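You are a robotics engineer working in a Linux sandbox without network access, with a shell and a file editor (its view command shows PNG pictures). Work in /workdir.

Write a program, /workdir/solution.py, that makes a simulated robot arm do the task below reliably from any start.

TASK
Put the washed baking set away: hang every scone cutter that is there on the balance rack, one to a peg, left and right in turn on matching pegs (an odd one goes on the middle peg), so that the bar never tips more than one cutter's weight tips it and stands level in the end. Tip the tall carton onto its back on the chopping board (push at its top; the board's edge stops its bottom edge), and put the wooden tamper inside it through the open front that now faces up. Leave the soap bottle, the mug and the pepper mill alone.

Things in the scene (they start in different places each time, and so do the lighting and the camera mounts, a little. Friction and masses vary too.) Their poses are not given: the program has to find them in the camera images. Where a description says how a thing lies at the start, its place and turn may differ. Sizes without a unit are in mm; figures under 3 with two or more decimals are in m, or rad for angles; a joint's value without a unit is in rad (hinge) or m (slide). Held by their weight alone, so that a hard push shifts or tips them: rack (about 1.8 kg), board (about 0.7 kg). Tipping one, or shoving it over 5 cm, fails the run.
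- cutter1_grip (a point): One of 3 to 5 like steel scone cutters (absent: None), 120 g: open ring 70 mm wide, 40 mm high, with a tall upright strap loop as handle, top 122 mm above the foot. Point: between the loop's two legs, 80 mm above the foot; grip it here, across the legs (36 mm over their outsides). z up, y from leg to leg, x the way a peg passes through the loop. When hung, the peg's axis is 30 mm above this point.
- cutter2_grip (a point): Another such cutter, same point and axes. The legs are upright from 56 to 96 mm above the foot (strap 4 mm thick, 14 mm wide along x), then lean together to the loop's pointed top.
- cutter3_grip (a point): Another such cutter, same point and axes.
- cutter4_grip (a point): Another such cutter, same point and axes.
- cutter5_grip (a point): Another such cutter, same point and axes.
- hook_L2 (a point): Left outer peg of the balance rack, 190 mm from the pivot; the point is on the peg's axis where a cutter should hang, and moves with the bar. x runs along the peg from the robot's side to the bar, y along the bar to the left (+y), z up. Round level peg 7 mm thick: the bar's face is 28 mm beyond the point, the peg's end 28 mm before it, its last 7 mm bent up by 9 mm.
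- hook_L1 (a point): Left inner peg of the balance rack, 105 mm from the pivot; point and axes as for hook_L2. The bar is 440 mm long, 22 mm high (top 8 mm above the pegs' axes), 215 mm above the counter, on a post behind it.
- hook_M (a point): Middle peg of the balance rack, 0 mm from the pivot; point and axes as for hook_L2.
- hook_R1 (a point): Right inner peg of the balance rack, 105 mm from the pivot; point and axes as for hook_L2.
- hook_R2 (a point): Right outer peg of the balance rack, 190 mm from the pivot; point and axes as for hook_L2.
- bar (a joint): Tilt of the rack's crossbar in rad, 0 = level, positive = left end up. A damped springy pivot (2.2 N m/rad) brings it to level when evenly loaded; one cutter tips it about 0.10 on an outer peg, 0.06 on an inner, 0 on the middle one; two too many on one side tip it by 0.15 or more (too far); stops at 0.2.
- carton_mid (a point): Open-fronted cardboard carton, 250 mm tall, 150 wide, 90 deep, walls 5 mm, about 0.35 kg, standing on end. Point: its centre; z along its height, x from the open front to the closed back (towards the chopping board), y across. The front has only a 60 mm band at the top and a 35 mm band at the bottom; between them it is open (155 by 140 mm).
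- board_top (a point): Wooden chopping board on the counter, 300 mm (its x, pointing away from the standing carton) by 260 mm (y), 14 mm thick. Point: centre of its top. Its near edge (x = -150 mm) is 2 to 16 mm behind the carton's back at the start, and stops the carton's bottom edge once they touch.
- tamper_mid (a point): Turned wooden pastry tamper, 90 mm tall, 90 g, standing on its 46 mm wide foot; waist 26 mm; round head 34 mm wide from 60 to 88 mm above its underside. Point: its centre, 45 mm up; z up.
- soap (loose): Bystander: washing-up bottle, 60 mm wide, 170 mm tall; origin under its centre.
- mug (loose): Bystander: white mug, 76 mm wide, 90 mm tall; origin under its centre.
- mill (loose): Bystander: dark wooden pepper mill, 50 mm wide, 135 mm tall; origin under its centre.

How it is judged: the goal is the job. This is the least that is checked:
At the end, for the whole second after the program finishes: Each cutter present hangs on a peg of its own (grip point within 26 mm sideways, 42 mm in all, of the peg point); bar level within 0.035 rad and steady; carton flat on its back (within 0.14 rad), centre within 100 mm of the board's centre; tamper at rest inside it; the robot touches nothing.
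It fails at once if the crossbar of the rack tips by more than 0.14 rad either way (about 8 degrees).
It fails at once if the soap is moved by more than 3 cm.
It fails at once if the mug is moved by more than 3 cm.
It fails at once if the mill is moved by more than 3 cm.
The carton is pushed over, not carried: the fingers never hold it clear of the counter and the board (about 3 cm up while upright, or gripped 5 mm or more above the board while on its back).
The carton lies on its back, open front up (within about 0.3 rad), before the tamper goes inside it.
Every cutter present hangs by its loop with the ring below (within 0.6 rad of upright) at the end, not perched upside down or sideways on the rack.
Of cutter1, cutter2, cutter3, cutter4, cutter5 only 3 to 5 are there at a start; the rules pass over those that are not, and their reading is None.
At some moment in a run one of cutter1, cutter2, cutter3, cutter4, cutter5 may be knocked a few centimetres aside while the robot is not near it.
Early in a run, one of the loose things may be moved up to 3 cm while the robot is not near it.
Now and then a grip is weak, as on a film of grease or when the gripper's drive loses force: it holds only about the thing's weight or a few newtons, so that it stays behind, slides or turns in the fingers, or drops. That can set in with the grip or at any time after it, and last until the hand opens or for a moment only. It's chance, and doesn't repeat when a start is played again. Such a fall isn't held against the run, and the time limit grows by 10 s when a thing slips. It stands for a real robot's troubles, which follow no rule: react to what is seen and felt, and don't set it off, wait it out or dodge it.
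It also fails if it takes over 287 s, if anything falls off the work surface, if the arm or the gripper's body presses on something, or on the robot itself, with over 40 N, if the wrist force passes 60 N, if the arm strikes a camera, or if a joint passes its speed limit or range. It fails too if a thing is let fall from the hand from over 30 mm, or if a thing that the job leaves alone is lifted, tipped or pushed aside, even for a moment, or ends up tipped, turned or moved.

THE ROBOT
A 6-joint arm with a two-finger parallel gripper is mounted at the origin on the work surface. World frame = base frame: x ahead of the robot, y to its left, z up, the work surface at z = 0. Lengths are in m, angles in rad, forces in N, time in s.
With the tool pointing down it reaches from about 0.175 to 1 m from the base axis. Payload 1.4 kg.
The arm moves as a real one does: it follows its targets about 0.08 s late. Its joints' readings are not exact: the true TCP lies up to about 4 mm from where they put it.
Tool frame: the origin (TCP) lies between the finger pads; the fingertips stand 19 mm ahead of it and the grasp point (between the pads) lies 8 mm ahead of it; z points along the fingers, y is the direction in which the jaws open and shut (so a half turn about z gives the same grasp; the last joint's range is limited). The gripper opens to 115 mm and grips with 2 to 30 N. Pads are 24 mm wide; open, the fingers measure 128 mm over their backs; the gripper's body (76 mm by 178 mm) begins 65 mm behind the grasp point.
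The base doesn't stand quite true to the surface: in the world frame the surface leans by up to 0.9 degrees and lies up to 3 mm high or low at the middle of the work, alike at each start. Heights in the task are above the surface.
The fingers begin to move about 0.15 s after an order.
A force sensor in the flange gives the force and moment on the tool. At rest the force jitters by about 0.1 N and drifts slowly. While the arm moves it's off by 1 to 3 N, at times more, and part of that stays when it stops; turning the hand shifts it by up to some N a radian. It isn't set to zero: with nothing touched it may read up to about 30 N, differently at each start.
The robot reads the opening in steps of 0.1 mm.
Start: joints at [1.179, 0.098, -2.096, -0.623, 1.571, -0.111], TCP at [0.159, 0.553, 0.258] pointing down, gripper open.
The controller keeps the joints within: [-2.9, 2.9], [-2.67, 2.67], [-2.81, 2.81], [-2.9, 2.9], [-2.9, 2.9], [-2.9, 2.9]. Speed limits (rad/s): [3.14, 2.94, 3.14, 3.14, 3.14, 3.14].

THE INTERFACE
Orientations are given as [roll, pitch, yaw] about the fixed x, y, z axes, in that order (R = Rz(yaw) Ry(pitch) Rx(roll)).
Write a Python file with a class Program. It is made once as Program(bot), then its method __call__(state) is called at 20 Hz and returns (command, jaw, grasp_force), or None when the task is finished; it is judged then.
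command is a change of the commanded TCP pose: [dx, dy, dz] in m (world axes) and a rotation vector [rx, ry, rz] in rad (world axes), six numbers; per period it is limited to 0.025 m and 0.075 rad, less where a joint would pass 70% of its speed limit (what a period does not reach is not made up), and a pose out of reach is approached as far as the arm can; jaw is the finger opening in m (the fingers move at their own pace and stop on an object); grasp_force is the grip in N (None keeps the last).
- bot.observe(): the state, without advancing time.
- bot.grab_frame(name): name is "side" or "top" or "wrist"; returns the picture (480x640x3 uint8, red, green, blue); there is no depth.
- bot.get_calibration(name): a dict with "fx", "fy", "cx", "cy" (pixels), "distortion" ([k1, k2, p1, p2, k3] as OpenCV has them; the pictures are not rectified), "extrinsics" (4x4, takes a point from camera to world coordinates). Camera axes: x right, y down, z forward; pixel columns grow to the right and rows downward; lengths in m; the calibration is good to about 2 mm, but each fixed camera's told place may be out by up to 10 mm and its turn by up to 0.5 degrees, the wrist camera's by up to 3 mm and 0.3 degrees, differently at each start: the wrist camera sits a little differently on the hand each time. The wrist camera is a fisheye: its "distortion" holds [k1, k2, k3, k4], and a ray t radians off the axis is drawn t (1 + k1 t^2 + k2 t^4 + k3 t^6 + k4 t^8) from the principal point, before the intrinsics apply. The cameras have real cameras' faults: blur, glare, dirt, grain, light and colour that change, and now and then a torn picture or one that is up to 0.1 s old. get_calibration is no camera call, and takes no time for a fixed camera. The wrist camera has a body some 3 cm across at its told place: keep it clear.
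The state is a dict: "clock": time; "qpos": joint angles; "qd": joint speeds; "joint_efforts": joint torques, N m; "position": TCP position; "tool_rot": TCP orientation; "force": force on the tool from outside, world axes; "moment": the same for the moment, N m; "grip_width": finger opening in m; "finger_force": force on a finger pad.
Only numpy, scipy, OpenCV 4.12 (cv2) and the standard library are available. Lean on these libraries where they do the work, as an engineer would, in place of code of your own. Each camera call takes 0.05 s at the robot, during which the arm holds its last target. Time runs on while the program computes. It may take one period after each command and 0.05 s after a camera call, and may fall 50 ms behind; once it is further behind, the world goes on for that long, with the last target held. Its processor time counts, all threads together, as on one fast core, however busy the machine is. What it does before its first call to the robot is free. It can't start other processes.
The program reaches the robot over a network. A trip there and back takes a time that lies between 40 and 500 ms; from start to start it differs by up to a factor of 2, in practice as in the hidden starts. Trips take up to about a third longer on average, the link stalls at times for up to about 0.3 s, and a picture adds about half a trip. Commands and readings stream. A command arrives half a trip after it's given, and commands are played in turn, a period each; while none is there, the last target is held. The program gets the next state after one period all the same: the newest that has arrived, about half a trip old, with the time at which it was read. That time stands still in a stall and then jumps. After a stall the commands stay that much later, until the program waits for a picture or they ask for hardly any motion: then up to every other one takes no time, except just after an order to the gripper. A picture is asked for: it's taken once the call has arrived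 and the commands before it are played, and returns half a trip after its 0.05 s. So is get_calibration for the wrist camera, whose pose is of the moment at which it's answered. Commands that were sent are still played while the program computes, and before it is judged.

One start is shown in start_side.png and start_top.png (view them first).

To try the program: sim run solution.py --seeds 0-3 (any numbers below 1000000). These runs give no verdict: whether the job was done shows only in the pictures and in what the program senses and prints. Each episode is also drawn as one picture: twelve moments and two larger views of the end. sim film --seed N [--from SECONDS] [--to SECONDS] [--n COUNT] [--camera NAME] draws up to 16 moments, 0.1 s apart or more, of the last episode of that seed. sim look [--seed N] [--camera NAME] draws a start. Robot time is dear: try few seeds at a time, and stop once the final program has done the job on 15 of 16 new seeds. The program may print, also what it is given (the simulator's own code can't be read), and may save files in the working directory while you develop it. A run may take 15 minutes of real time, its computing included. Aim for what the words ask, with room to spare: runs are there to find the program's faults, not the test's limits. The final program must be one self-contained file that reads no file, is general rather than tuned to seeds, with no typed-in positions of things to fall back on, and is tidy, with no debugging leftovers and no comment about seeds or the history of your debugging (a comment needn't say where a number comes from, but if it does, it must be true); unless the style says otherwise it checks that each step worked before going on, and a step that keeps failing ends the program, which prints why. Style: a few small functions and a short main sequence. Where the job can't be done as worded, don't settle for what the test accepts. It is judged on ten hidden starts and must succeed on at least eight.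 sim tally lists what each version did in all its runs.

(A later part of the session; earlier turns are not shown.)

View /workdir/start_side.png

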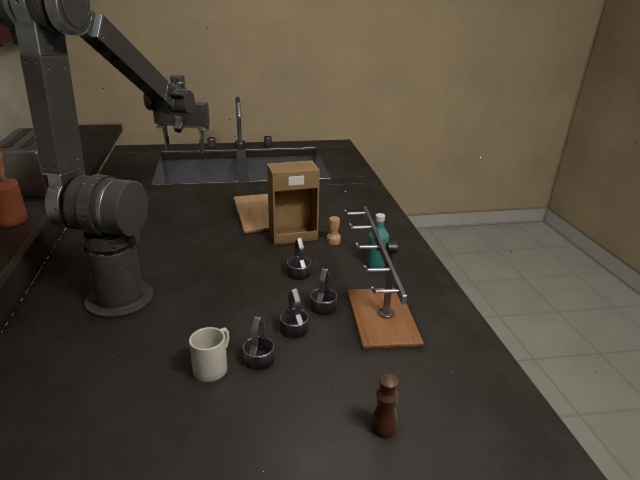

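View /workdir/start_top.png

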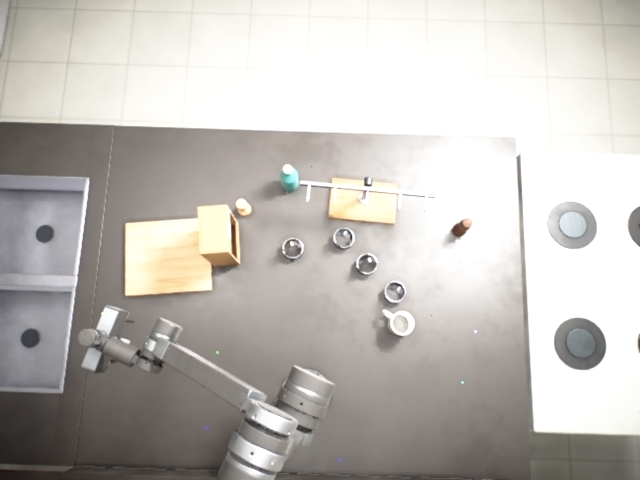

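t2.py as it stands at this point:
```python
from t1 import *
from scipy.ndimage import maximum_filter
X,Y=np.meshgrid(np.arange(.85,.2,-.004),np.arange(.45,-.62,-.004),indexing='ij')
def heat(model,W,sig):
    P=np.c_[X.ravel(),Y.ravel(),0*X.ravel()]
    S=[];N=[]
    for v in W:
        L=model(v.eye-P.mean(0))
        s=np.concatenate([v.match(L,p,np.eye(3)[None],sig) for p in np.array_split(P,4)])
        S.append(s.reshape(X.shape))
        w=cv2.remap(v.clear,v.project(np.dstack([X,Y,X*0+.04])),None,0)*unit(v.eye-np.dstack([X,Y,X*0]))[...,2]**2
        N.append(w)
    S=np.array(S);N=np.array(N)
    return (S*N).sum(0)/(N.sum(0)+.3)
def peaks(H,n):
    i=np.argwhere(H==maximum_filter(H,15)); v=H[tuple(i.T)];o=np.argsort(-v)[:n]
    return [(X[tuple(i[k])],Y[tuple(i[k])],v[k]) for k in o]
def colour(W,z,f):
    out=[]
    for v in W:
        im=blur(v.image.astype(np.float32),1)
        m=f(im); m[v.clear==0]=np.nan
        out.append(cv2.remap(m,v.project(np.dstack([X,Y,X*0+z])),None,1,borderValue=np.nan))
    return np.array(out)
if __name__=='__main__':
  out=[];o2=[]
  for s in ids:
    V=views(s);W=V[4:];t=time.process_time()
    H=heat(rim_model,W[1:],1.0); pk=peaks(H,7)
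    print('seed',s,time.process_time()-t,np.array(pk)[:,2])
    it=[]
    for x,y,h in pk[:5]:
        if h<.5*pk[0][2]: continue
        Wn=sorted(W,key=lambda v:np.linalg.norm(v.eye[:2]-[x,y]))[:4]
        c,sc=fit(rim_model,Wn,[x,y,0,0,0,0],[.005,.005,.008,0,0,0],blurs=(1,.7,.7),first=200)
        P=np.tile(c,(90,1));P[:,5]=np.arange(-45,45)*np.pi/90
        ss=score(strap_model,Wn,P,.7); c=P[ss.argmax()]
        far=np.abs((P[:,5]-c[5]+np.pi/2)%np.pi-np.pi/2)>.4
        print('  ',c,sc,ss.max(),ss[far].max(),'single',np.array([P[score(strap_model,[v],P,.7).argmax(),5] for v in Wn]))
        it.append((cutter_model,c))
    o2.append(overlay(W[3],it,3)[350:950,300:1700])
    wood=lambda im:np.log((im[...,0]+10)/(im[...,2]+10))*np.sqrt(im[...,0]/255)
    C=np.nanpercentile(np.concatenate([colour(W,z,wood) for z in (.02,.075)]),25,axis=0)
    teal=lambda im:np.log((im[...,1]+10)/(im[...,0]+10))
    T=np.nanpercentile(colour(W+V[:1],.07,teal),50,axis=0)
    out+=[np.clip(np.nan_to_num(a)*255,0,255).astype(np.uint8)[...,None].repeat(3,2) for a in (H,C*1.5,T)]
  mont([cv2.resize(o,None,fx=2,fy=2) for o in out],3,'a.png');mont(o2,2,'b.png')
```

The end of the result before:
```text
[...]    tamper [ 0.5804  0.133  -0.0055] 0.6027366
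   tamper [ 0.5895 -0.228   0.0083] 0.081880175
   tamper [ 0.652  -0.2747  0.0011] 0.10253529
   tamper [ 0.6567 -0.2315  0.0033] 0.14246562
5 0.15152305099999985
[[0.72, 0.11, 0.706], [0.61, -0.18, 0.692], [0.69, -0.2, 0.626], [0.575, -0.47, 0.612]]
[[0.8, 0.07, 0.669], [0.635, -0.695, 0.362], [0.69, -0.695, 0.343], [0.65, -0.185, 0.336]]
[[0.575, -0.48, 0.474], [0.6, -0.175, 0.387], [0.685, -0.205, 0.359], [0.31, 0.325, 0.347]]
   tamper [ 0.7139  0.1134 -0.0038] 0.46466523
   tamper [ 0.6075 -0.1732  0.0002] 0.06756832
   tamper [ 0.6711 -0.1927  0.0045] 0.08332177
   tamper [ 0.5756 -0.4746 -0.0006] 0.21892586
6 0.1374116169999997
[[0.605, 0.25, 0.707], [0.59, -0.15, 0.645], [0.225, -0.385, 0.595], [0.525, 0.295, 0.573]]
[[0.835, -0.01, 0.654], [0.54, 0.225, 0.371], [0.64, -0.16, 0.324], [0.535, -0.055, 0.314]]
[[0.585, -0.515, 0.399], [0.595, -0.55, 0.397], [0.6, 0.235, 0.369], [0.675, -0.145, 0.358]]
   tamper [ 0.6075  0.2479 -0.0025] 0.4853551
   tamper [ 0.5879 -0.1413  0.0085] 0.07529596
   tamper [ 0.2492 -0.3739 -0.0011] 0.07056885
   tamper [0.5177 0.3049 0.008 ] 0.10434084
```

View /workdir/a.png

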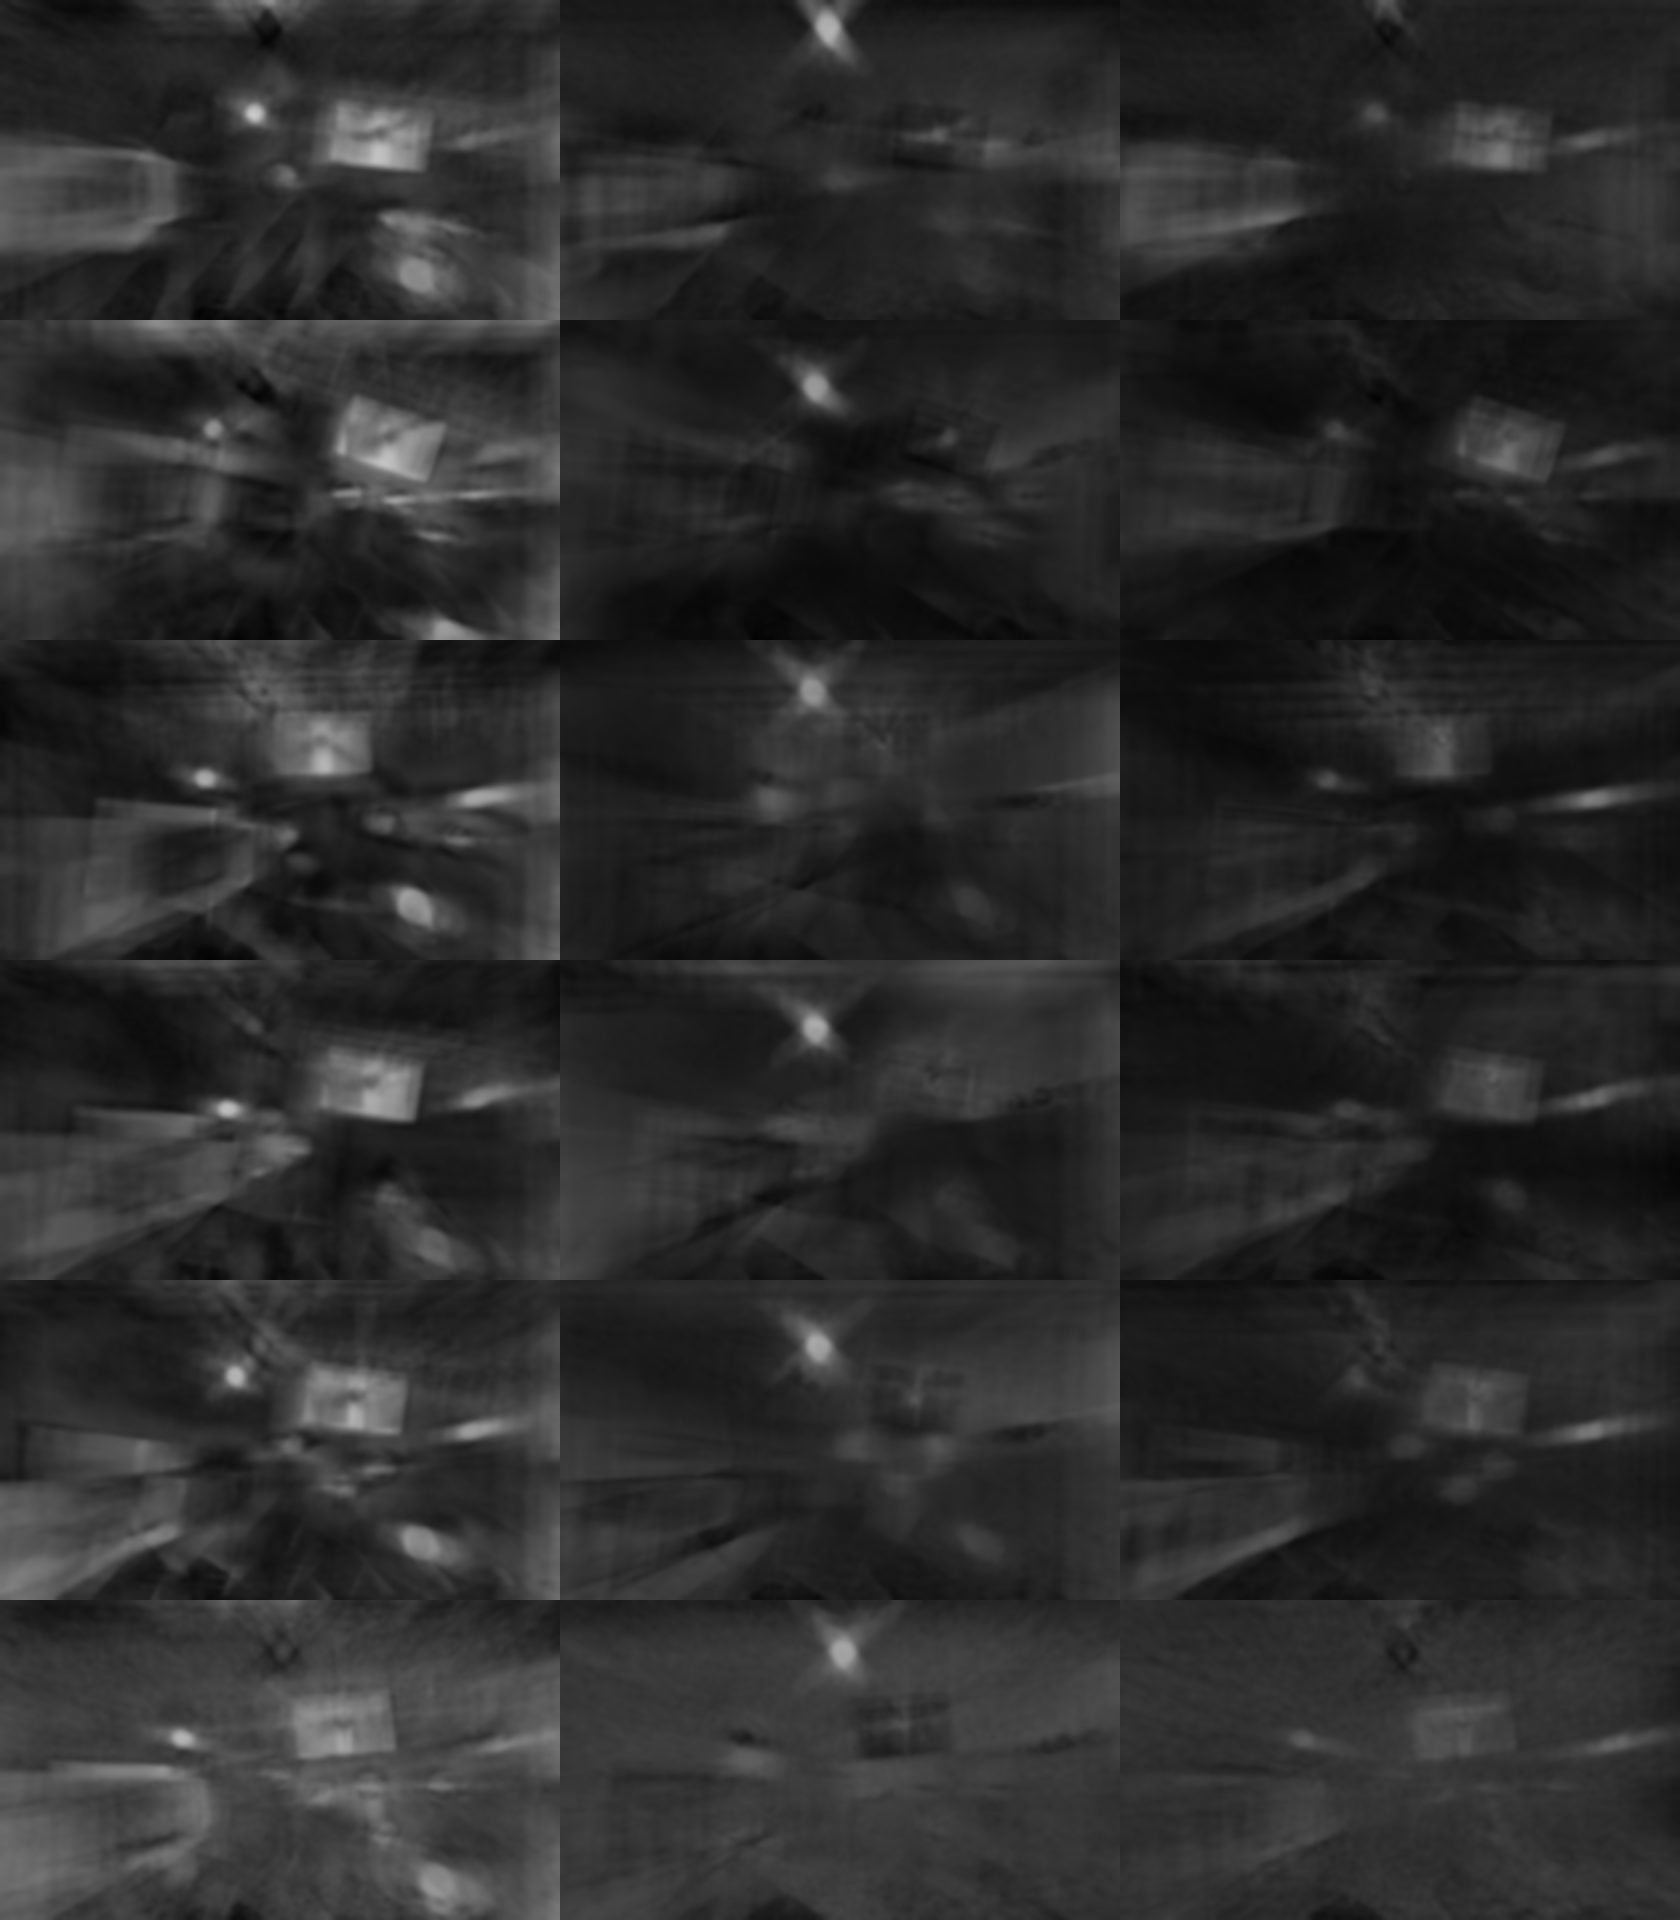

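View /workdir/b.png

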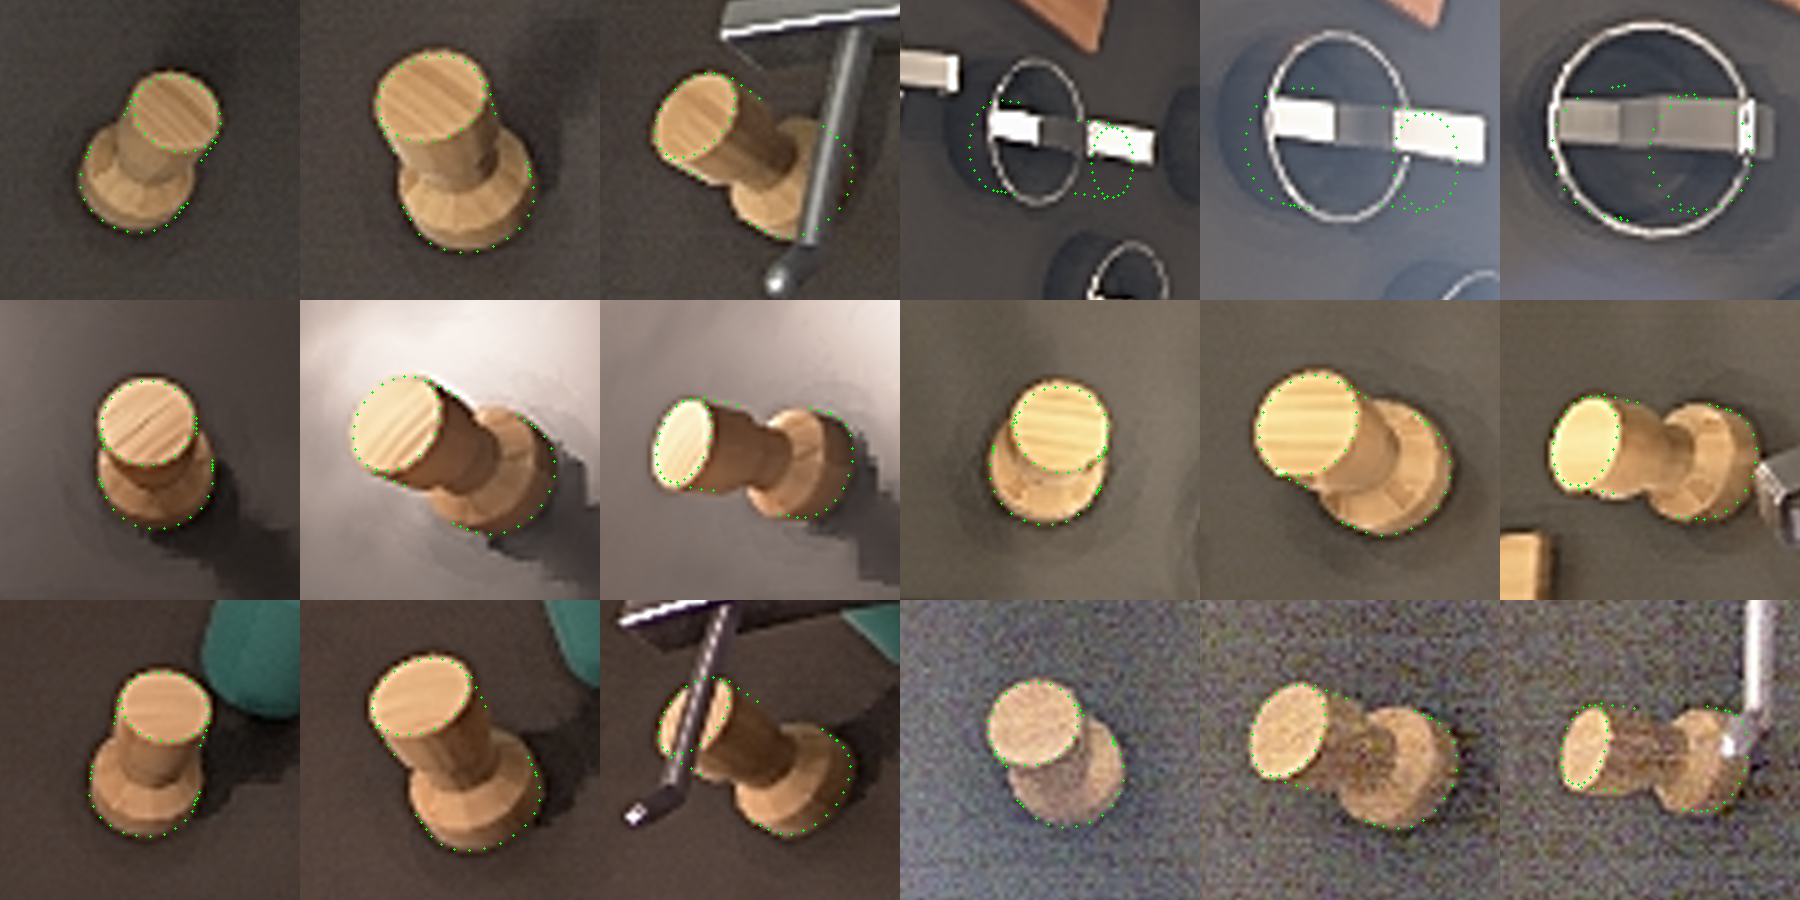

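```bash
cd /workdir; cat > solution.py <<'EOF'
"""Put the baking set away: tip the carton, put the tamper in it, hang the cutters.

Things are found by fitting line models of them to wrist-camera pictures taken from
several places. A pose is [x, y, z, roll, pitch, yaw]; lengths are in m, angles in rad.
"""
from itertools import product

import cv2
import numpy as np
from scipy.ndimage import maximum_filter
from scipy.spatial.distance import cdist
from scipy.spatial.transform import Rotation as Rot

cv2.setNumThreads(1)
RNG = np.random.default_rng(0)
UP = np.array([0., 0., 1.])

PEGS = {"L1": .105, "R1": -.105, "L2": .19, "R2": -.19, "M": 0.}
PEG_HEIGHT = .215
SINK = .12 * 9.81 / 2.2     # bar tilt per m of lever under one cutter
HUNG = .110                 # peg axis above the foot of a hanging cutter
THREAD = .080               # peg axis above the foot while the loop slides on
LOOP = [(.032, .041), (.018, .056), (.018, .096), (.001, .122)]    # half the strap: y, z
CUTTER_GRIP, TAMPER_GRIP = .082, .072
CARRY = .145                # foot of a carried thing, clear of all that stands about
LANE = -.10                 # cutters travel along the rack this far in front of the pegs
HIGH, LOW = .38, .29        # travel heights, with the carton standing and lying
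JAW, FORCE = .076, 25.
ROOM = .015                 # clearance wanted around the hand
TRIES = 4

GRID = np.stack(np.meshgrid(np.arange(.18, .92, .005), np.arange(-.68, .68, .005), [0.],
                            indexing="ij"), -1)[:, :, 0]


class Failed(Exception):
    """The job cannot go on."""


class Retry(Exception):
    """A step went wrong and can be tried again."""


# ---------------------------------------------------------------- geometry

def unit(v):
    return v / (np.linalg.norm(v, axis=-1, keepdims=True) + 1e-12)


def turn(pose):
    return Rot.from_euler("xyz", pose[..., 3:])


def to_world(pose, points):
    return pose[:3] + turn(pose).apply(points)


def to_local(pose, points):
    return turn(pose).inv().apply(points - pose[:3])


def upright(point, yaw=0.):
    return np.r_[point, 0., 0., yaw]


def heading(yaw):
    return np.array([np.cos(yaw), np.sin(yaw), 0.])


def down(yaw, lean=0.):
    """Hand turn: fingers down, camera towards yaw, the body leaning back by lean."""
    return Rot.from_euler("xyz", [np.pi, 0, yaw]) * Rot.from_euler("y", lean)


def at_height(point, z):
    return np.r_[point[:2], z]


def apart(a, b):
    return np.linalg.norm(a[:2] - b[:2])


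# ---------------------------------------------------------------- pictures

def blur(image, sigma):
    return cv2.GaussianBlur(image, (0, 0), sigma)


class View:
    """A wrist picture as fields of edge direction and of thin bright lines."""

    BODY = np.array([(0, 440), (130, 320), (200, 345), (320, 360), (480, 340), (540, 312),
                     (640, 400), (640, 480), (0, 480)])    # the gripper's body, in pixels

    def __init__(self, image, calibration, state):
        self.cal = calibration
        self.axes, self.eye = calibration["extrinsics"][:3, :3], calibration["extrinsics"][:3, 3]
        self.clear = self.past_hand(image.shape[:2], state)
        self.rgb = blur(image.astype(np.float32), .8)
        gx, gy = cv2.Sobel(self.rgb, -1, 1, 0), cv2.Sobel(self.rgb, -1, 0, 1)
        xx, yy, xy = (a @ np.ones(3, np.float32) for a in (gx * gx, gy * gy, gx * gy))
        size = np.sqrt(xx + yy) + 1e-3
        noise = np.median(size[:330:3, ::3]) + 2
        gain = self.clear / (size * (size / 2 + blur(size, 4) + 2 * noise))
        grey = cv2.cvtColor(self.rgb, cv2.COLOR_RGB2GRAY)
        ridge = grey - blur(grey, 2)
        ridge *= self.clear / (np.abs(ridge) + .4 * noise + 4)
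        self.fields = {0: np.dstack([(xx - yy) * gain, 2 * xy * gain, ridge])}

    def past_hand(self, shape, state):
        """Mask of the pixels that the gripper does not hide."""
        clear = cv2.fillPoly(np.ones(shape, np.float32), [self.BODY], 0)
        hand, half = np.r_[state["position"], state["tool_rot"]], state["grip_width"] / 2
        for side in (-1, 1):
            finger = list(product((-.012, .012), (side * half, side * (half + .007)), (-.06, .019)))
            outline = cv2.convexHull(self.project(to_world(hand, finger)).astype(np.int32))
            cv2.fillConvexPoly(clear, outline, 0)
        return cv2.erode(clear, np.ones((7, 7)))

    def project(self, points):
        return self.pixels((points - self.eye) @ self.axes)

    def pixels(self, rays):
        """Fisheye projection of whole arrays of rays at once."""
        c, k = self.cal, self.cal["distortion"].tolist()
        x, y, z = np.moveaxis(rays.astype(np.float32, copy=False), -1, 0)
        r = np.sqrt(x * x + y * y) + 1e-9
        t = np.arctan2(r, z)
        q = t * t
        scale = t * (1 + q * (k[0] + q * (k[1] + q * (k[2] + q * k[3])))) / r
        return np.stack([x * scale * float(c["fx"]) + float(c["cx"]),
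                         y * scale * float(c["fy"]) + float(c["cy"])], -1)

    def sample(self, picture, points):
        return cv2.remap(picture, self.project(points), None, cv2.INTER_LINEAR)

    def match(self, lines, places, turns, sigma):
        """How well the lines lie on the picture's edges, for each place and turn."""
        if sigma not in self.fields:
            self.fields[sigma] = blur(self.fields[0], sigma)
        ends = np.r_[lines[:, :3], lines[:, 3:6]].astype(np.float32)
        rays = ends @ (turns.transpose(0, 2, 1) @ self.axes).astype(np.float32)
        rays = rays + ((places - self.eye) @ self.axes).astype(np.float32)[:, None]
        a, b = np.split(self.pixels(rays), 2, axis=1)
        f = cv2.remap(self.fields[sigma], (a + b) / 2, None, cv2.INTER_LINEAR)
        dx, dy = b[..., 0] - a[..., 0], b[..., 1] - a[..., 1]
        edge = (f[..., 0] * (dy * dy - dx * dx) - 2 * f[..., 1] * dx * dy) / (dx * dx + dy * dy + 1)
        return (edge + f[..., 2] * lines[:, 6].astype(np.float32)).mean(1)


# ---------------------------------------------------------------- line models
# A model gives the short lines (start, end, shine) seen from an eye in its own frame.

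def polyline(points, step, shine=0.):
    points = np.asarray(points, float)
    cuts = [np.linspace(a, b, max(1, round(np.linalg.norm(b - a) / step)) + 1)
            for a, b in zip(points, points[1:])]
    return np.vstack([np.c_[p[:-1], p[1:], np.full(len(p) - 1, shine)] for p in cuts])


def circle(radius, z, shine=0.):
    t = np.linspace(0, 2 * np.pi, 25)
    p = np.c_[radius * np.cos(t), radius * np.sin(t), np.full(25, z)]
    return np.c_[p[:-1], p[1:], np.full(24, shine)]


def rectangle(x0, x1, y, z, step):
    return polyline([(x0, -y, z), (x1, -y, z), (x1, y, z), (x0, y, z), (x0, -y, z)], step)


def rod(a, b, radius, eye, step):
    ends = np.array([a, b])
    side = radius * unit(np.cross(ends[1] - ends[0], eye - ends[0]))
    return np.vstack([polyline(ends + side, step), polyline(ends - side, step)])


def bar_model(eye):
    """Origin: the middle peg's hanging point."""
    parts = [rectangle(.028, .036, .22, .008, .03)]
    for y in PEGS.values():
        parts += [rod((.024, y, 0), (-.02, y, 0), .0035, eye, .009),
                  rod((-.021, y, 0), (-.028, y, .009), .0035, eye, .006)]
    return np.vstack(parts)


def rack_model(eye):
    return np.vstack([bar_model(eye), rectangle(-.021, .129, .12, -.205, .03)])


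def board_model(eye):
    return rectangle(-.15, .15, .13, 0, .02)


def carton_model(eye):
    half, parts = np.array([.045, .075, .125]), []
    for i, sj, sk in product(range(3), (-1, 1), (-1, 1)):
        j, k = (i + 1) % 3, (i + 2) % 3
        if sj * eye[j] > half[j] or sk * eye[k] > half[k]:
            parts.append(polyline(np.roll([(-1, sj, sk), (1, sj, sk)], i, 1) * half, .02))
    if eye[0] < -half[0]:
        opening = [(-.07, -.09), (.07, -.09), (.07, .065), (-.07, .065), (-.07, -.09)]
        parts.append(polyline([(-.045, y, z) for y, z in opening], .02))
    return np.vstack(parts)


RIM = circle(.034, .04, 2.)
STRAP = np.vstack([polyline([(x, side * y, z) for y, z in LOOP], .006)
                   for x, side in product((-.007, .007), (-1, 1))]
                  + [polyline([(-.007, 0, .122), (.007, 0, .122)], .004, 1.)])


def rim_model(eye):
    return RIM


def strap_model(eye):
    return STRAP


def cutter_model(eye):
    return np.vstack([RIM, STRAP])


def tamper_model(eye):
    foot = circle(.023, .002)
    return np.vstack([circle(.016, .089), foot[foot[:, :2] @ eye[:2] > 0],
                      rod((0, 0, .06), (0, 0, .088), .017, eye, .007),
                      rod((0, 0, 0), (0, 0, .018), .023, eye, .007)])


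# ---------------------------------------------------------------- finding things

def fit(model, views, guess, spread, blurs=(2, 1.2, .7, .7), samples=400):
    """The pose near the guess at which the model best fits the views, and its score."""
    spread = np.array(spread, float)
    poses = np.vstack([guess, guess + spread * RNG.uniform(-1, 1, (samples, 6))])
    step = 1.2 * spread * samples ** (-1 / np.count_nonzero(spread))
    for sigma in blurs:
        lines = [model(to_local(poses[0], v.eye)) for v in views]
        for _ in range(2):
            turns = turn(poses).as_matrix()
            scores = np.mean([v.match(seen, poses[:, :3], turns, sigma)
                              for v, seen in zip(views, lines)], 0)
            best = poses[np.argsort(-scores)[:10]]
            poses = np.r_[best, np.repeat(best, 16, 0) + step * RNG.normal(size=(160, 6))]
            step = step * .7
    return poses[0], scores.max()


def search(model, views, guess, spread, samples=10000):
    """A wide search on blurred edges, then a close fit with the height set free."""
    pose, _ = fit(model, views, guess, spread, (7, 4, 2), samples)
    return fit(model, views, pose, [.01, .01, .008, 0, 0, .03])


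def nearest(views, point, count):
    return sorted(views, key=lambda v: apart(v.eye, point))[:count]


def peaks(heat, count):
    tops = heat == maximum_filter(heat, 13)
    return GRID[tops][np.argsort(-heat[tops])[:count]]


def coloured(views, mix, heights, free):
    """Map of the counter: how strongly a small upright thing of a colour stands there."""
    total, seen = 0, 2
    for v in views:
        tint = np.log(v.rgb + 10) @ np.float32(mix)
        tint = np.sqrt(cv2.morphologyEx(tint, cv2.MORPH_TOPHAT, np.ones((51, 51)))) * v.clear
        for z in heights:
            total = total + v.sample(tint, GRID + z * UP)
            seen = seen + v.sample(v.clear, GRID + z * UP)
    return blur(total / seen, 1) * free


def outside(pose, half_x, half_y):
    local = np.abs(to_local(upright(pose[:3], pose[5]), GRID.reshape(-1, 3)))
    return (local[:, :2] > (half_x, half_y)).any(1).reshape(GRID.shape[:2])


def refine_cutter(views, guess, reach):
    """Place a standing cutter by its rim and turn it by its strap."""
    pose, score = fit(rim_model, views, guess, [reach, reach, .006, 0, 0, 0],
                      (1.2, .7, .7), int(200 + 2e6 * reach ** 2))
    pose, _ = fit(strap_model, views, upright(pose[:3]), [0, 0, 0, 0, 0, np.pi / 2], (.7,), 90)
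    pose[5] = (pose[5] + np.pi / 2) % np.pi - np.pi / 2
    return pose, score


def find_cutters(views):
    total, seen = 0, .3
    for v in views:
        weight = v.sample(v.clear, GRID + .04 * UP) * unit(v.eye - GRID)[..., 2] ** 2
        rims = [v.match(RIM, part.reshape(-1, 3), np.eye(3)[None], 1.2)
                for part in np.array_split(GRID, 4)]
        total, seen = total + weight * np.concatenate(rims).reshape(weight.shape), seen + weight
    found = [refine_cutter(nearest(views, p, 3), upright(p), .005) for p in peaks(total / seen, 8)]
    return [pose for pose, score in found if score > .65]


def find_tamper(views, free):
    spots = peaks(coloured(views, (1.3, .2, -1), (.015, .045, .08), free), 8)
    return max((fit(tamper_model, nearest(views, p, 3), upright(p), [.015, .015, .006, 0, 0, 0])
                for p in spots), key=lambda found: found[1])


# ---------------------------------------------------------------- keeping clear
# Obstacles are rows of spheres (x, y, z, radius).

def spheres(pose, lines, radius):
    return np.c_[to_world(pose, lines[:, :3]), np.full(len(lines), radius)]


def cutter_spheres(pose):
    strap = polyline([(0, y, z) for y, z in LOOP] + [(0, -y, z) for y, z in LOOP[::-1]], .008)
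    ring = np.vstack([circle(.031, z)[::2] for z in (.006, .02, .035)])
    return np.vstack([spheres(pose, ring, .005), spheres(pose, strap, .005)])


def rack_spheres(rack):
    pegs = [polyline([(-.028, y, .009), (-.021, y, 0), (.028, y, 0)], .008) for y in PEGS.values()]
    bar = polyline([(.032, -.22, -.003), (.032, .235, -.003)], .015)
    post = polyline([(.054, 0, 0), (.054, 0, -.2)], .02)
    return np.vstack([spheres(rack, np.vstack(pegs), .004), spheres(rack, bar, .011),
                      spheres(rack, post, .015)])


def column_spheres(point, radius, height):
    axis = polyline([(0, 0, height - radius * .7), (0, 0, 0)], .02)
    return spheres(upright(point), axis, radius)


HAND = np.array([      # boxes (centre, half size) about the grasp point
    [(0, 0, -.105), (.022, .089, .04)],             # body
    [(-.038, 0, -.097), (.018, .02, .029)],         # bracket on its back
    [(0, 0, -.195), (.03, .03, .05)],               # wrist
    [(.066, -.018, -.139), (.018, .018, .018)],     # camera
    [(0, JAW / 2 + .004, -.027), (.012, .004, .038)],
    [(0, -JAW / 2 - .004, -.027), (.012, .004, .038)]])


def clearance(route, hand, obstacles, radius, grip):
    """Least gap along a route to the hand, the wrist link and the round thing carried."""
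    points = np.vstack([polyline(route, .015)[:, :3], route[-1]])
    offsets, size = obstacles[:, :3] - points[:, None], obstacles[:, 3]
    local = offsets @ hand.as_matrix()
    gaps = [np.linalg.norm((np.abs(local - centre) - half).clip(0), axis=-1) for centre, half in HAND]
    gaps.append(np.hypot((np.linalg.norm(offsets[..., :2], axis=-1) - radius).clip(0),
                         (np.abs(offsets[..., 2] + grip - .02) - .02).clip(0)))
    along = hand.apply(UP)
    side = unit(np.cross(UP, route[0] - .2 * along))
    back = unit(np.cross(side, along))
    link = [-.2 * along + b * back - s * side for b, s in ((.06, 0), (.11, 0), (.168, 0), (.168, .06))]
    gaps.append(cdist(offsets.reshape(-1, 3), link).min(1).reshape(offsets.shape[:2]) - .04)
    return (np.min(gaps, 0) - size).min()


def plan(options, obstacles, radius, grip):
    """The first (route, hand, ...) option with room enough, or else the roomiest."""
    best = (-np.inf, None)
    for option in options:
        gap = clearance(*option[:2], obstacles, radius, grip)
        if gap >= ROOM:
            return ROOM, option
        best = max(best, (gap, option), key=lambda b: b[0])
    return best


def cutter_options(cutter, rack):
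    """Ways to take a cutter out: straight up if it can be, else leaning and backing off."""
    grasp, yaw = cutter[:3] + CUTTER_GRIP * UP, cutter[5]
    exits = [(.05, 0, 0)] + list(product((.05, .028, .01), (.04, .09), (0, -.5, .5)))
    for lean, (lift, back, veer) in product((0, .2, .4, .6), exits):
        out = grasp + lift * UP - back * heading(yaw + veer)
        top = at_height(out, grasp[2] + CARRY)
        lane = top + min(0, LANE - to_local(rack, top)[0]) * heading(rack[5])
        yield [grasp, grasp + lift * UP, out, top, lane], down(yaw, lean), lean


def tamper_options(tamper):
    grasp = tamper[:3] + TAMPER_GRIP * UP
    ahead = np.arctan2(grasp[1], grasp[0])
    for swing in sorted(np.arange(-1.5, 2.2, .25), key=abs):
        yield [grasp, grasp + CARRY * UP], down(ahead + swing)


# ---------------------------------------------------------------- the program

class Program:
    def __init__(self, bot):
        self.bot = bot
        self.steps = self.main()
        self.jaw, self.held = JAW, None
        self.hung = {}

    def __call__(self, state):
        self.state = state
        try:
            return next(self.steps, None)
        except Failed as why:
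            print("Stopped:", why)
            return None

    def main(self):
        self.resync(self.state)
        yield from self.move(at_height(self.point, HIGH))
        yield from self.attempt(self.tip_carton, HIGH)
        yield from self.attempt(self.survey, LOW)
        yield from self.attempt(self.stow_tamper, LOW, self.survey)
        while self.cutters:
            yield from self.attempt(self.hang_cutter, LOW, self.survey)
        print("Done: carton tipped, tamper inside, cutters on", *self.hung)

    def attempt(self, step, height, recover=None):
        for _ in range(TRIES):
            try:
                return (yield from step())
            except Retry as why:
                print(f"{step.__name__} at {self.state['clock']:.0f} s: {why}")
                self.held = None
                yield from self.move(at_height(self.point, height))
                if recover:
                    yield from self.attempt(recover, height)
        raise Failed(f"{step.__name__} went wrong {TRIES} times")

    # ------------------------------------------------------------ moving and looking

    def resync(self, state):
        self.hand = Rot.from_euler("xyz", state["tool_rot"])
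        self.point = state["position"] + self.hand.apply(.008 * UP)

    def wait(self, seconds):
        for _ in range(round(seconds * 20)):
            yield np.zeros(6), self.jaw, FORCE

    def move(self, point, hand=None, speed=.25, guard=None):
        """Take the grasp point there in a straight line, minding the grip and the force."""
        hand = self.hand if hand is None else hand
        shift, spin = point - self.point, (hand * self.hand.inv()).as_rotvec()
        seconds = max(np.linalg.norm(shift) / speed, np.linalg.norm(spin) / .8)
        if seconds < .005:
            return
        t = np.linspace(0, 1, int(20 * (seconds + .3)))
        force = self.state["force"]
        for share in np.diff(t * t * (3 - 2 * t)):
            if self.held and self.state["grip_width"] < .006:
                raise Retry(f"the {self.held} slipped out")
            if guard and np.linalg.norm(self.state["force"] - force) > guard:
                raise Retry("the hand ran into something")
            before = self.hand.apply(.008 * UP)
            self.point = self.point + share * shift
            self.hand = Rot.from_rotvec(share * spin) * self.hand
            tcp_shift = share * shift + before - self.hand.apply(.008 * UP)
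            yield np.r_[tcp_shift, share * spin], self.jaw, FORCE

    def set_jaw(self, opening):
        self.jaw = opening
        yield from self.wait(.9)

    def look(self, point=None, hand=None):
        if point is not None:
            yield from self.move(np.asarray(point), hand)
        yield from self.wait(.3)
        image = np.mean([self.bot.grab_frame("wrist") for _ in range(2)], 0)
        calibration = self.bot.get_calibration("wrist")
        self.state = self.bot.observe()
        return View(image, calibration, self.state)

    def scan(self, points, hand):
        views = []
        for point in points:
            views.append((yield from self.look(point, hand)))
        return views

    def grip(self, name, width):
        yield from self.set_jaw(0.)
        if abs(self.state["grip_width"] - width) > .003:
            felt = self.state["grip_width"]
            yield from self.set_jaw(JAW)
            raise Retry(f"the grip on the {name} is {felt * 1000:.0f} mm wide")
        self.held = name

    def release(self, opening):
        self.held = None
        yield from self.set_jaw(opening)

    def obstacles(self, but=None):
        standing = [c for c in self.cutters if c is not but]
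        return np.vstack([rack_spheres(self.rack), self.bystanders]
                         + [cutter_spheres(c) for c in standing + list(self.hung.values())])

    # ------------------------------------------------------------ carton

    def tip_carton(self):
        views = yield from self.scan([(.36, .48, HIGH), (.44, .25, HIGH), (.38, 0, HIGH)], down(0))
        self.board, score = search(board_model, views[:2], upright((.45, .4, .014), np.pi / 2),
                                   [.25, .3, 0, 0, 0, .6])
        if score < .35:
            raise Retry("no board in sight")
        guess = upright(to_world(self.board, (-.204, 0, .113)), self.board[5])
        carton, score = search(carton_model, views, guess, [.09, .03, 0, 0, 0, .2], 3000)
        if score < .2:
            raise Retry("no standing carton in sight")
        start, end = (to_world(carton, (x, 0, .112)) for x in (-.08, .085))
        yield from self.move(at_height(start, HIGH), down(carton[5]))
        yield from self.move(start, speed=.15, guard=8)
        yield from self.move(end, speed=.05, guard=12)
        yield from self.wait(.5)
        above = to_world(self.board, (-.1, 0, HIGH - .04))
        views = yield from self.scan([above + side * heading(carton[5] + np.pi / 2)
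                                      for side in (.07, -.07)], down(carton[5]))
        guess = np.r_[to_world(carton, (.165, 0, -.068)), 0, np.pi / 2, carton[5]]
        self.carton, score = search(carton_model, views, guess, [.06, .06, 0, 0, 0, .3], 3000)
        if score < .2:
            raise Retry("the carton does not lie on its back")
        if apart(self.carton, self.board) > .09:
            raise Failed("the carton fell too far from the board's middle")

    # ------------------------------------------------------------ the rest of the counter

    def survey(self):
        stops = [(.46, .3), (.40, .13), (.48, -.02), (.38, -.17), (.48, -.33), (.40, -.5)]
        if self.point[1] < 0:
            stops.reverse()
        self.views = views = yield from self.scan([(x, y, LOW + .02) for x, y in stops], down(0))
        if not self.hung:
            rack, _ = search(rack_model, views[1:-1], upright((.62, -.18, PEG_HEIGHT + .003)),
                             [.18, .25, 0, 0, 0, .55])
            self.rack, score = fit(bar_model, nearest(views, rack, 4), rack,
                                   [.005, .005, .005, .02, 0, .02])
            if score < .3:
                raise Retry("no rack in sight")
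            self.level = self.rack[3]
        base = upright(to_world(self.rack, (.054, 0, 0)), self.rack[5])
        self.free = outside(base, .09, .135) & outside(self.board, .17, .14)
        soap = peaks(coloured(views, (-1, 1, 0), (.03, .07, .11), self.free), 1)[0]
        mill = peaks(coloured(views, (1, -1, 0), (.02, .07, .12), self.free), 1)[0]
        self.bystanders = np.vstack([column_spheres(soap, .038, .17), column_spheres(mill, .03, .13)])
        self.cutters = find_cutters(views)
        if not 3 <= len(self.cutters) + len(self.hung) <= 5:
            raise Retry(f"{len(self.cutters)} cutters seen standing, {len(self.hung)} hung")

    # ------------------------------------------------------------ tamper

    def stow_tamper(self):
        tamper, score = find_tamper(self.views, self.free)
        if score < .28:
            raise Retry("no tamper in sight")
        gap, (route, hand) = plan(tamper_options(tamper), self.obstacles(), .023, TAMPER_GRIP)
        if gap < .003:
            raise Failed("no room to take the tamper")
        self.jaw = JAW
        views = yield from self.scan([at_height(route[1], LOW), route[1] - .03 * UP], hand)
        tamper, score = fit(tamper_model, views, tamper, [.035, .035, .003, 0, 0, 0], samples=2000)
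        if score < .28 or apart(tamper, route[0]) > .01:
            raise Retry("the tamper has moved")
        grasp = tamper[:3] + TAMPER_GRIP * UP
        yield from self.move(grasp, speed=.12, guard=8)
        yield from self.grip("tamper", .034)
        yield from self.move(grasp + CARRY * UP, speed=.15)
        floor = to_world(self.carton, (.04, 0, -.012))
        yield from self.move(at_height(floor, self.point[2]))
        yield from self.move(floor + (TAMPER_GRIP + .003) * UP, speed=.1, guard=10)
        yield from self.release(.06)
        views = yield from self.scan([at_height(floor, .22), at_height(floor, LOW) - .06 * hand.apply([1, 0, 0])], hand)
        _, score = fit(tamper_model, views, upright(floor), [.015, .015, .006, 0, 0, 0])
        if score < .2:
            raise Retry("the tamper is not in the carton")

    # ------------------------------------------------------------ cutters

    def next_peg(self):
        total = len(self.cutters) + len(self.hung)
        order = ["L1", "R1", "L2", "R2"][:total - total % 2] + ["M"]
        return next(peg for peg in order if peg not in self.hung)

    def plan_cutter(self, cutter):
        return plan(cutter_options(cutter, self.rack), self.obstacles(cutter), .035, CUTTER_GRIP)

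    def choose_cutter(self):
        """Index of the cutter nearest the rack among those with the most room."""
        self.cutters.sort(key=lambda c: -to_local(self.rack, c[:3])[0])
        return int(np.argmax([self.plan_cutter(c)[0] for c in self.cutters]))

    def take_cutter(self):
        i = self.choose_cutter()
        self.jaw = JAW
        behind = at_height(self.cutters[i], LOW) - (.07, 0, 0)
        views = yield from self.scan([behind + (0, side, 0) for side in (.04, -.04)], down(0))
        self.cutters[i], score = refine_cutter(views, self.cutters[i], .05)
        if score < .65:
            raise Retry("the cutter is gone from its place")
        cutter = self.cutters[i]
        gap, (route, hand, lean) = self.plan_cutter(cutter)
        if gap < .003:
            raise Failed("no room to take any cutter")
        yield from self.move(at_height(route[-1], LOW), hand)
        for point in route[:1:-1]:
            yield from self.move(point, speed=.15, guard=8)
        view = yield from self.look()
        seen, score = fit(rim_model, [view], cutter, [.004, .004, 0, 0, 0, 0])
        if score < .5 or apart(seen, cutter) > .005:
            raise Retry("the cutter has moved")
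        for point in route[1::-1]:
            yield from self.move(point, speed=.1, guard=8)
        yield from self.grip("cutter", .036)
        for point in route[1:]:
            yield from self.move(point, speed=.12)
        return i, lean

    def hook(self, peg):
        return to_world(self.rack, (-.002, PEGS[peg], 0))

    def refit_bar(self, views, reach):
        self.rack, score = fit(bar_model, views, self.rack, [reach, reach, reach, .13, 0, reach * 2])
        if score < .2:
            raise Retry("the bar is not where it was")

    def hang_cutter(self):
        peg = self.next_peg()
        i, lean = yield from self.take_cutter()
        yaw, inward = self.rack[5], heading(self.rack[5])
        front = at_height(self.hook(peg), self.point[2])
        views = yield from self.scan([front + x * inward for x in (LANE, -.06)], down(yaw, lean))
        self.refit_bar(views, .004)
        guess = upright(self.point - (CUTTER_GRIP + .015) * UP, yaw)
        held, score = fit(cutter_model, views[1:], guess, [.008, .003, .022, 0, .1, 0], samples=2000)
        grip = CUTTER_GRIP
        hook = self.hook(peg)
        yield from self.move(hook + (grip - THREAD) * UP - .055 * inward, speed=.1)
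        yield from self.move(hook + (grip - THREAD) * UP, speed=.06, guard=6)
        press = .65 * SINK * PEGS[peg] ** 2 - .003
        yield from self.move(hook + (grip - HUNG - press) * UP, speed=.04)
        yield from self.release(.058)
        yield from self.move(at_height(self.point, LOW), speed=.1)
        views = yield from self.scan([at_height(hook, LOW) + x * inward for x in (-.07, -.13)], down(yaw))
        self.refit_bar(views, .003)
        pose, score = fit(rim_model, views, upright(self.hook(peg) - HUNG * UP, yaw),
                          [.02, .012, .006, 0, 0, 0])
        if score < .4:
            raise Retry(f"no cutter hangs on peg {peg}")
        self.hung[peg] = pose
        del self.cutters[i]
EOF
cat > devtail.py <<'EOF'


# ================= dev logging
import pickle, time, os, sys
np.set_printoptions(precision=4, suppress=True, linewidth=170)
_LOG = dict(views=[], fits=[], trace=[])
_P = [None]
_View = View
class View(_View):
    def __init__(s, image, cal, st):
        super().__init__(image, cal, st)
        s.idx = len(_LOG['views'])
        _LOG['views'].append(dict(name='wrist', im=image.round().astype(np.uint8), cal=cal, st=st))
_fit = fit
def fit(model, views, guess, spread, *a, **k):
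    p, sc = _fit(model, views, guess, spread, *a, **k)
    f = sys._getframe(1); who = f.f_code.co_name
    if who in ('search', 'refine_cutter', 'refit_bar', '<genexpr>', '<listcomp>'): who = f.f_back.f_code.co_name + '/' + who
    _LOG['fits'].append(dict(t=_P[0].state['clock'], who=who, model=model.__name__, views=[v.idx for v in views], guess=np.array(guess), pose=p.copy(), score=float(sc), point=_P[0].point.copy()))
    return p, sc
_plan = plan
def plan(*a):
    r = _plan(*a)
    _LOG['fits'].append(dict(t=_P[0].state['clock'], who='plan', gap=r[0], route=np.array(r[1][0]), extra=r[1][2:]))
    return r
_Program = Program
class Program(_Program):
    def __init__(s, bot):
        super().__init__(bot); _P[0] = s
    def __call__(s, st):
        try:
            r = super().__call__(st)
        except Exception:
            import traceback; traceback.print_exc(file=sys.stdout); r = None
        _LOG['trace'].append(np.r_[st['clock'], st['position'], st['grip_width'], st['finger_force'], st['force'], s.jaw, bool(s.held), s.point, st['qpos']])
        if not hasattr(s, 'tag'):
            s.tag = int(abs(s.bot.get_calibration('top')['extrinsics'][0, 3]) * 1e4) * 10000 + int(abs(s.bot.get_calibration('top')['extrinsics'][1, 3]) * 1e4); print('tag', s.tag); s.saved = 0
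        if r is None or len(_LOG['views']) > s.saved:
            with open(f'/workdir/data/r_{s.tag}.pkl', 'ab' if s.saved else 'wb') as f:
                pickle.dump(dict(views=_LOG['views'][s.saved:], fits=_LOG['fits'], trace=_LOG['trace']), f)
            s.saved = len(_LOG['views']); _LOG['fits'] = []; _LOG['trace'] = []
        return r
EOF
cat > rd.py <<'EOF'
import pickle,sys,numpy as np,cv2,glob,os
np.set_printoptions(precision=4,suppress=True,linewidth=190)
def rd(tag):
    L=dict(views=[],fits=[],trace=[])
    with open(f'data/r_{tag}.pkl','rb') as f:
        while True:
            try: d=pickle.load(f)
            except Exception: break
            for k in L: L[k]+=d[k]
    L['trace']=np.array(L['trace']); return L
if __name__=='__main__':
    L=rd(sys.argv[1])
    for i,f in enumerate(L['fits']):
        if f['who']=='plan': print(i,'%.1f'%f['t'],'plan gap %.4f'%f['gap'],f['route'][0],f['route'][2 if len(f['route'])>2 else 1]-f['route'][0],f['extra'])
        elif not(f['model']=='strap_model' and 'find' in f['who']): print(i,'%.1f'%f['t'],f['who'],f['model'],f['views'],f['pose'],'%.2f'%f['score'],'d',(f['pose']-f['guess'])[:3])
EOF
cat > go.sh <<'EOF'
cat solution.py devtail.py > dev.py; sim run dev.py --seeds $1
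EOF
cat > t5.py <<'EOF'
from solution import *
import time
np.set_printoptions(precision=3,suppress=True,linewidth=170)
r=np.random.default_rng(1)
class B:pass
worst=[];t=time.process_time();leans=[]
for k in range(150):
    p=Program(None); p.rack=np.array([r.uniform(.56,.65),r.uniform(-.26,-.1),.217,0,0,r.uniform(-.33,.15)])
    p.bystanders=column_spheres(np.array([.8,.05,0]),.038,.17); p.cutters=[]
    n=r.integers(3,6)
    while len(p.cutters)<n:
        c=upright([r.uniform(.35,.55),r.uniform(-.49,.07),0],r.uniform(-.72,.72)); l=to_local(p.rack,c[:3])
        if np.hypot(max(0,-.021-l[0]),max(0,abs(l[1])-.12))<.06 or l[0]>0 or any(apart(c,d)<.09 for d in p.cutters): continue
        p.cutters.append(c)
    w=[]
    while p.cutters:
        peg=p.next_peg();i=p.choose_cutter();g,o=p.plan_cutter(p.cutters[i]);w.append((g,*to_local(p.rack,p.cutters[i][:3])[:2],p.cutters[i][5]-p.rack[5],o[2],len(p.hung)));leans.append(o[2])
        p.hung[peg]=upright(p.hook(peg)-HUNG*UP,p.rack[5]);del p.cutters[i]
    worst.append(min(w))
worst=np.array(sorted(worst));print(worst[:25],(time.process_time()-t)/150,np.unique(leans,return_counts=True))
EOF
OMP_NUM_THREADS=1 python3 t5.py
```

```text
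[[-0.005 -0.036 -0.198 -0.565  0.4    3.   ]
 [-0.005 -0.029  0.196  0.495  0.2    3.   ]
 [-0.005 -0.013 -0.228 -0.286  0.4    4.   ]
 [-0.005 -0.003 -0.223  0.557  0.4    4.   ]
 [-0.004 -0.013  0.187 -0.043  0.6    4.   ]
 [-0.004 -0.011 -0.193  0.772  0.6    4.   ]
 [ 0.005 -0.037 -0.191  0.274  0.6    3.   ]
 [ 0.006 -0.075  0.219  0.726  0.6    3.   ]
 [ 0.007 -0.04  -0.23  -0.037  0.6    2.   ]
 [ 0.008 -0.092 -0.023  0.779  0.6    4.   ]
 [ 0.009 -0.029 -0.226  0.547  0.6    4.   ]
 [ 0.011 -0.056 -0.211 -0.341  0.6    2.   ]
 [ 0.015 -0.335  0.188  0.528  0.     4.   ]
 [ 0.015 -0.33   0.157  0.073  0.     3.   ]
 [ 0.015 -0.323  0.129 -0.364  0.     3.   ]
 [ 0.015 -0.317 -0.277 -0.078  0.     3.   ]
 [ 0.015 -0.313  0.096  0.147  0.     3.   ]
 [ 0.015 -0.309 -0.238 -0.072  0.     2.   ]
 [ 0.015 -0.303  0.112 -0.126  0.     2.   ]
 [ 0.015 -0.303  0.209 -0.57   0.     3.   ]
 [ 0.015 -0.298  0.102 -0.406  0.     2.   ]
 [ 0.015 -0.297 -0.176 -0.687  0.     4.   ]
 [ 0.015 -0.291  0.034  0.508  0.     1.   ]
 [ 0.015 -0.287 -0.329 -0.674  0.     4.   ]
 [ 0.015 -0.285 -0.069 -0.386  0.     4.   ]] 0.23046005493333335 (array([0. , 0.2, 0.4, 0.6]), array([453,  69,  51,  31]))
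```

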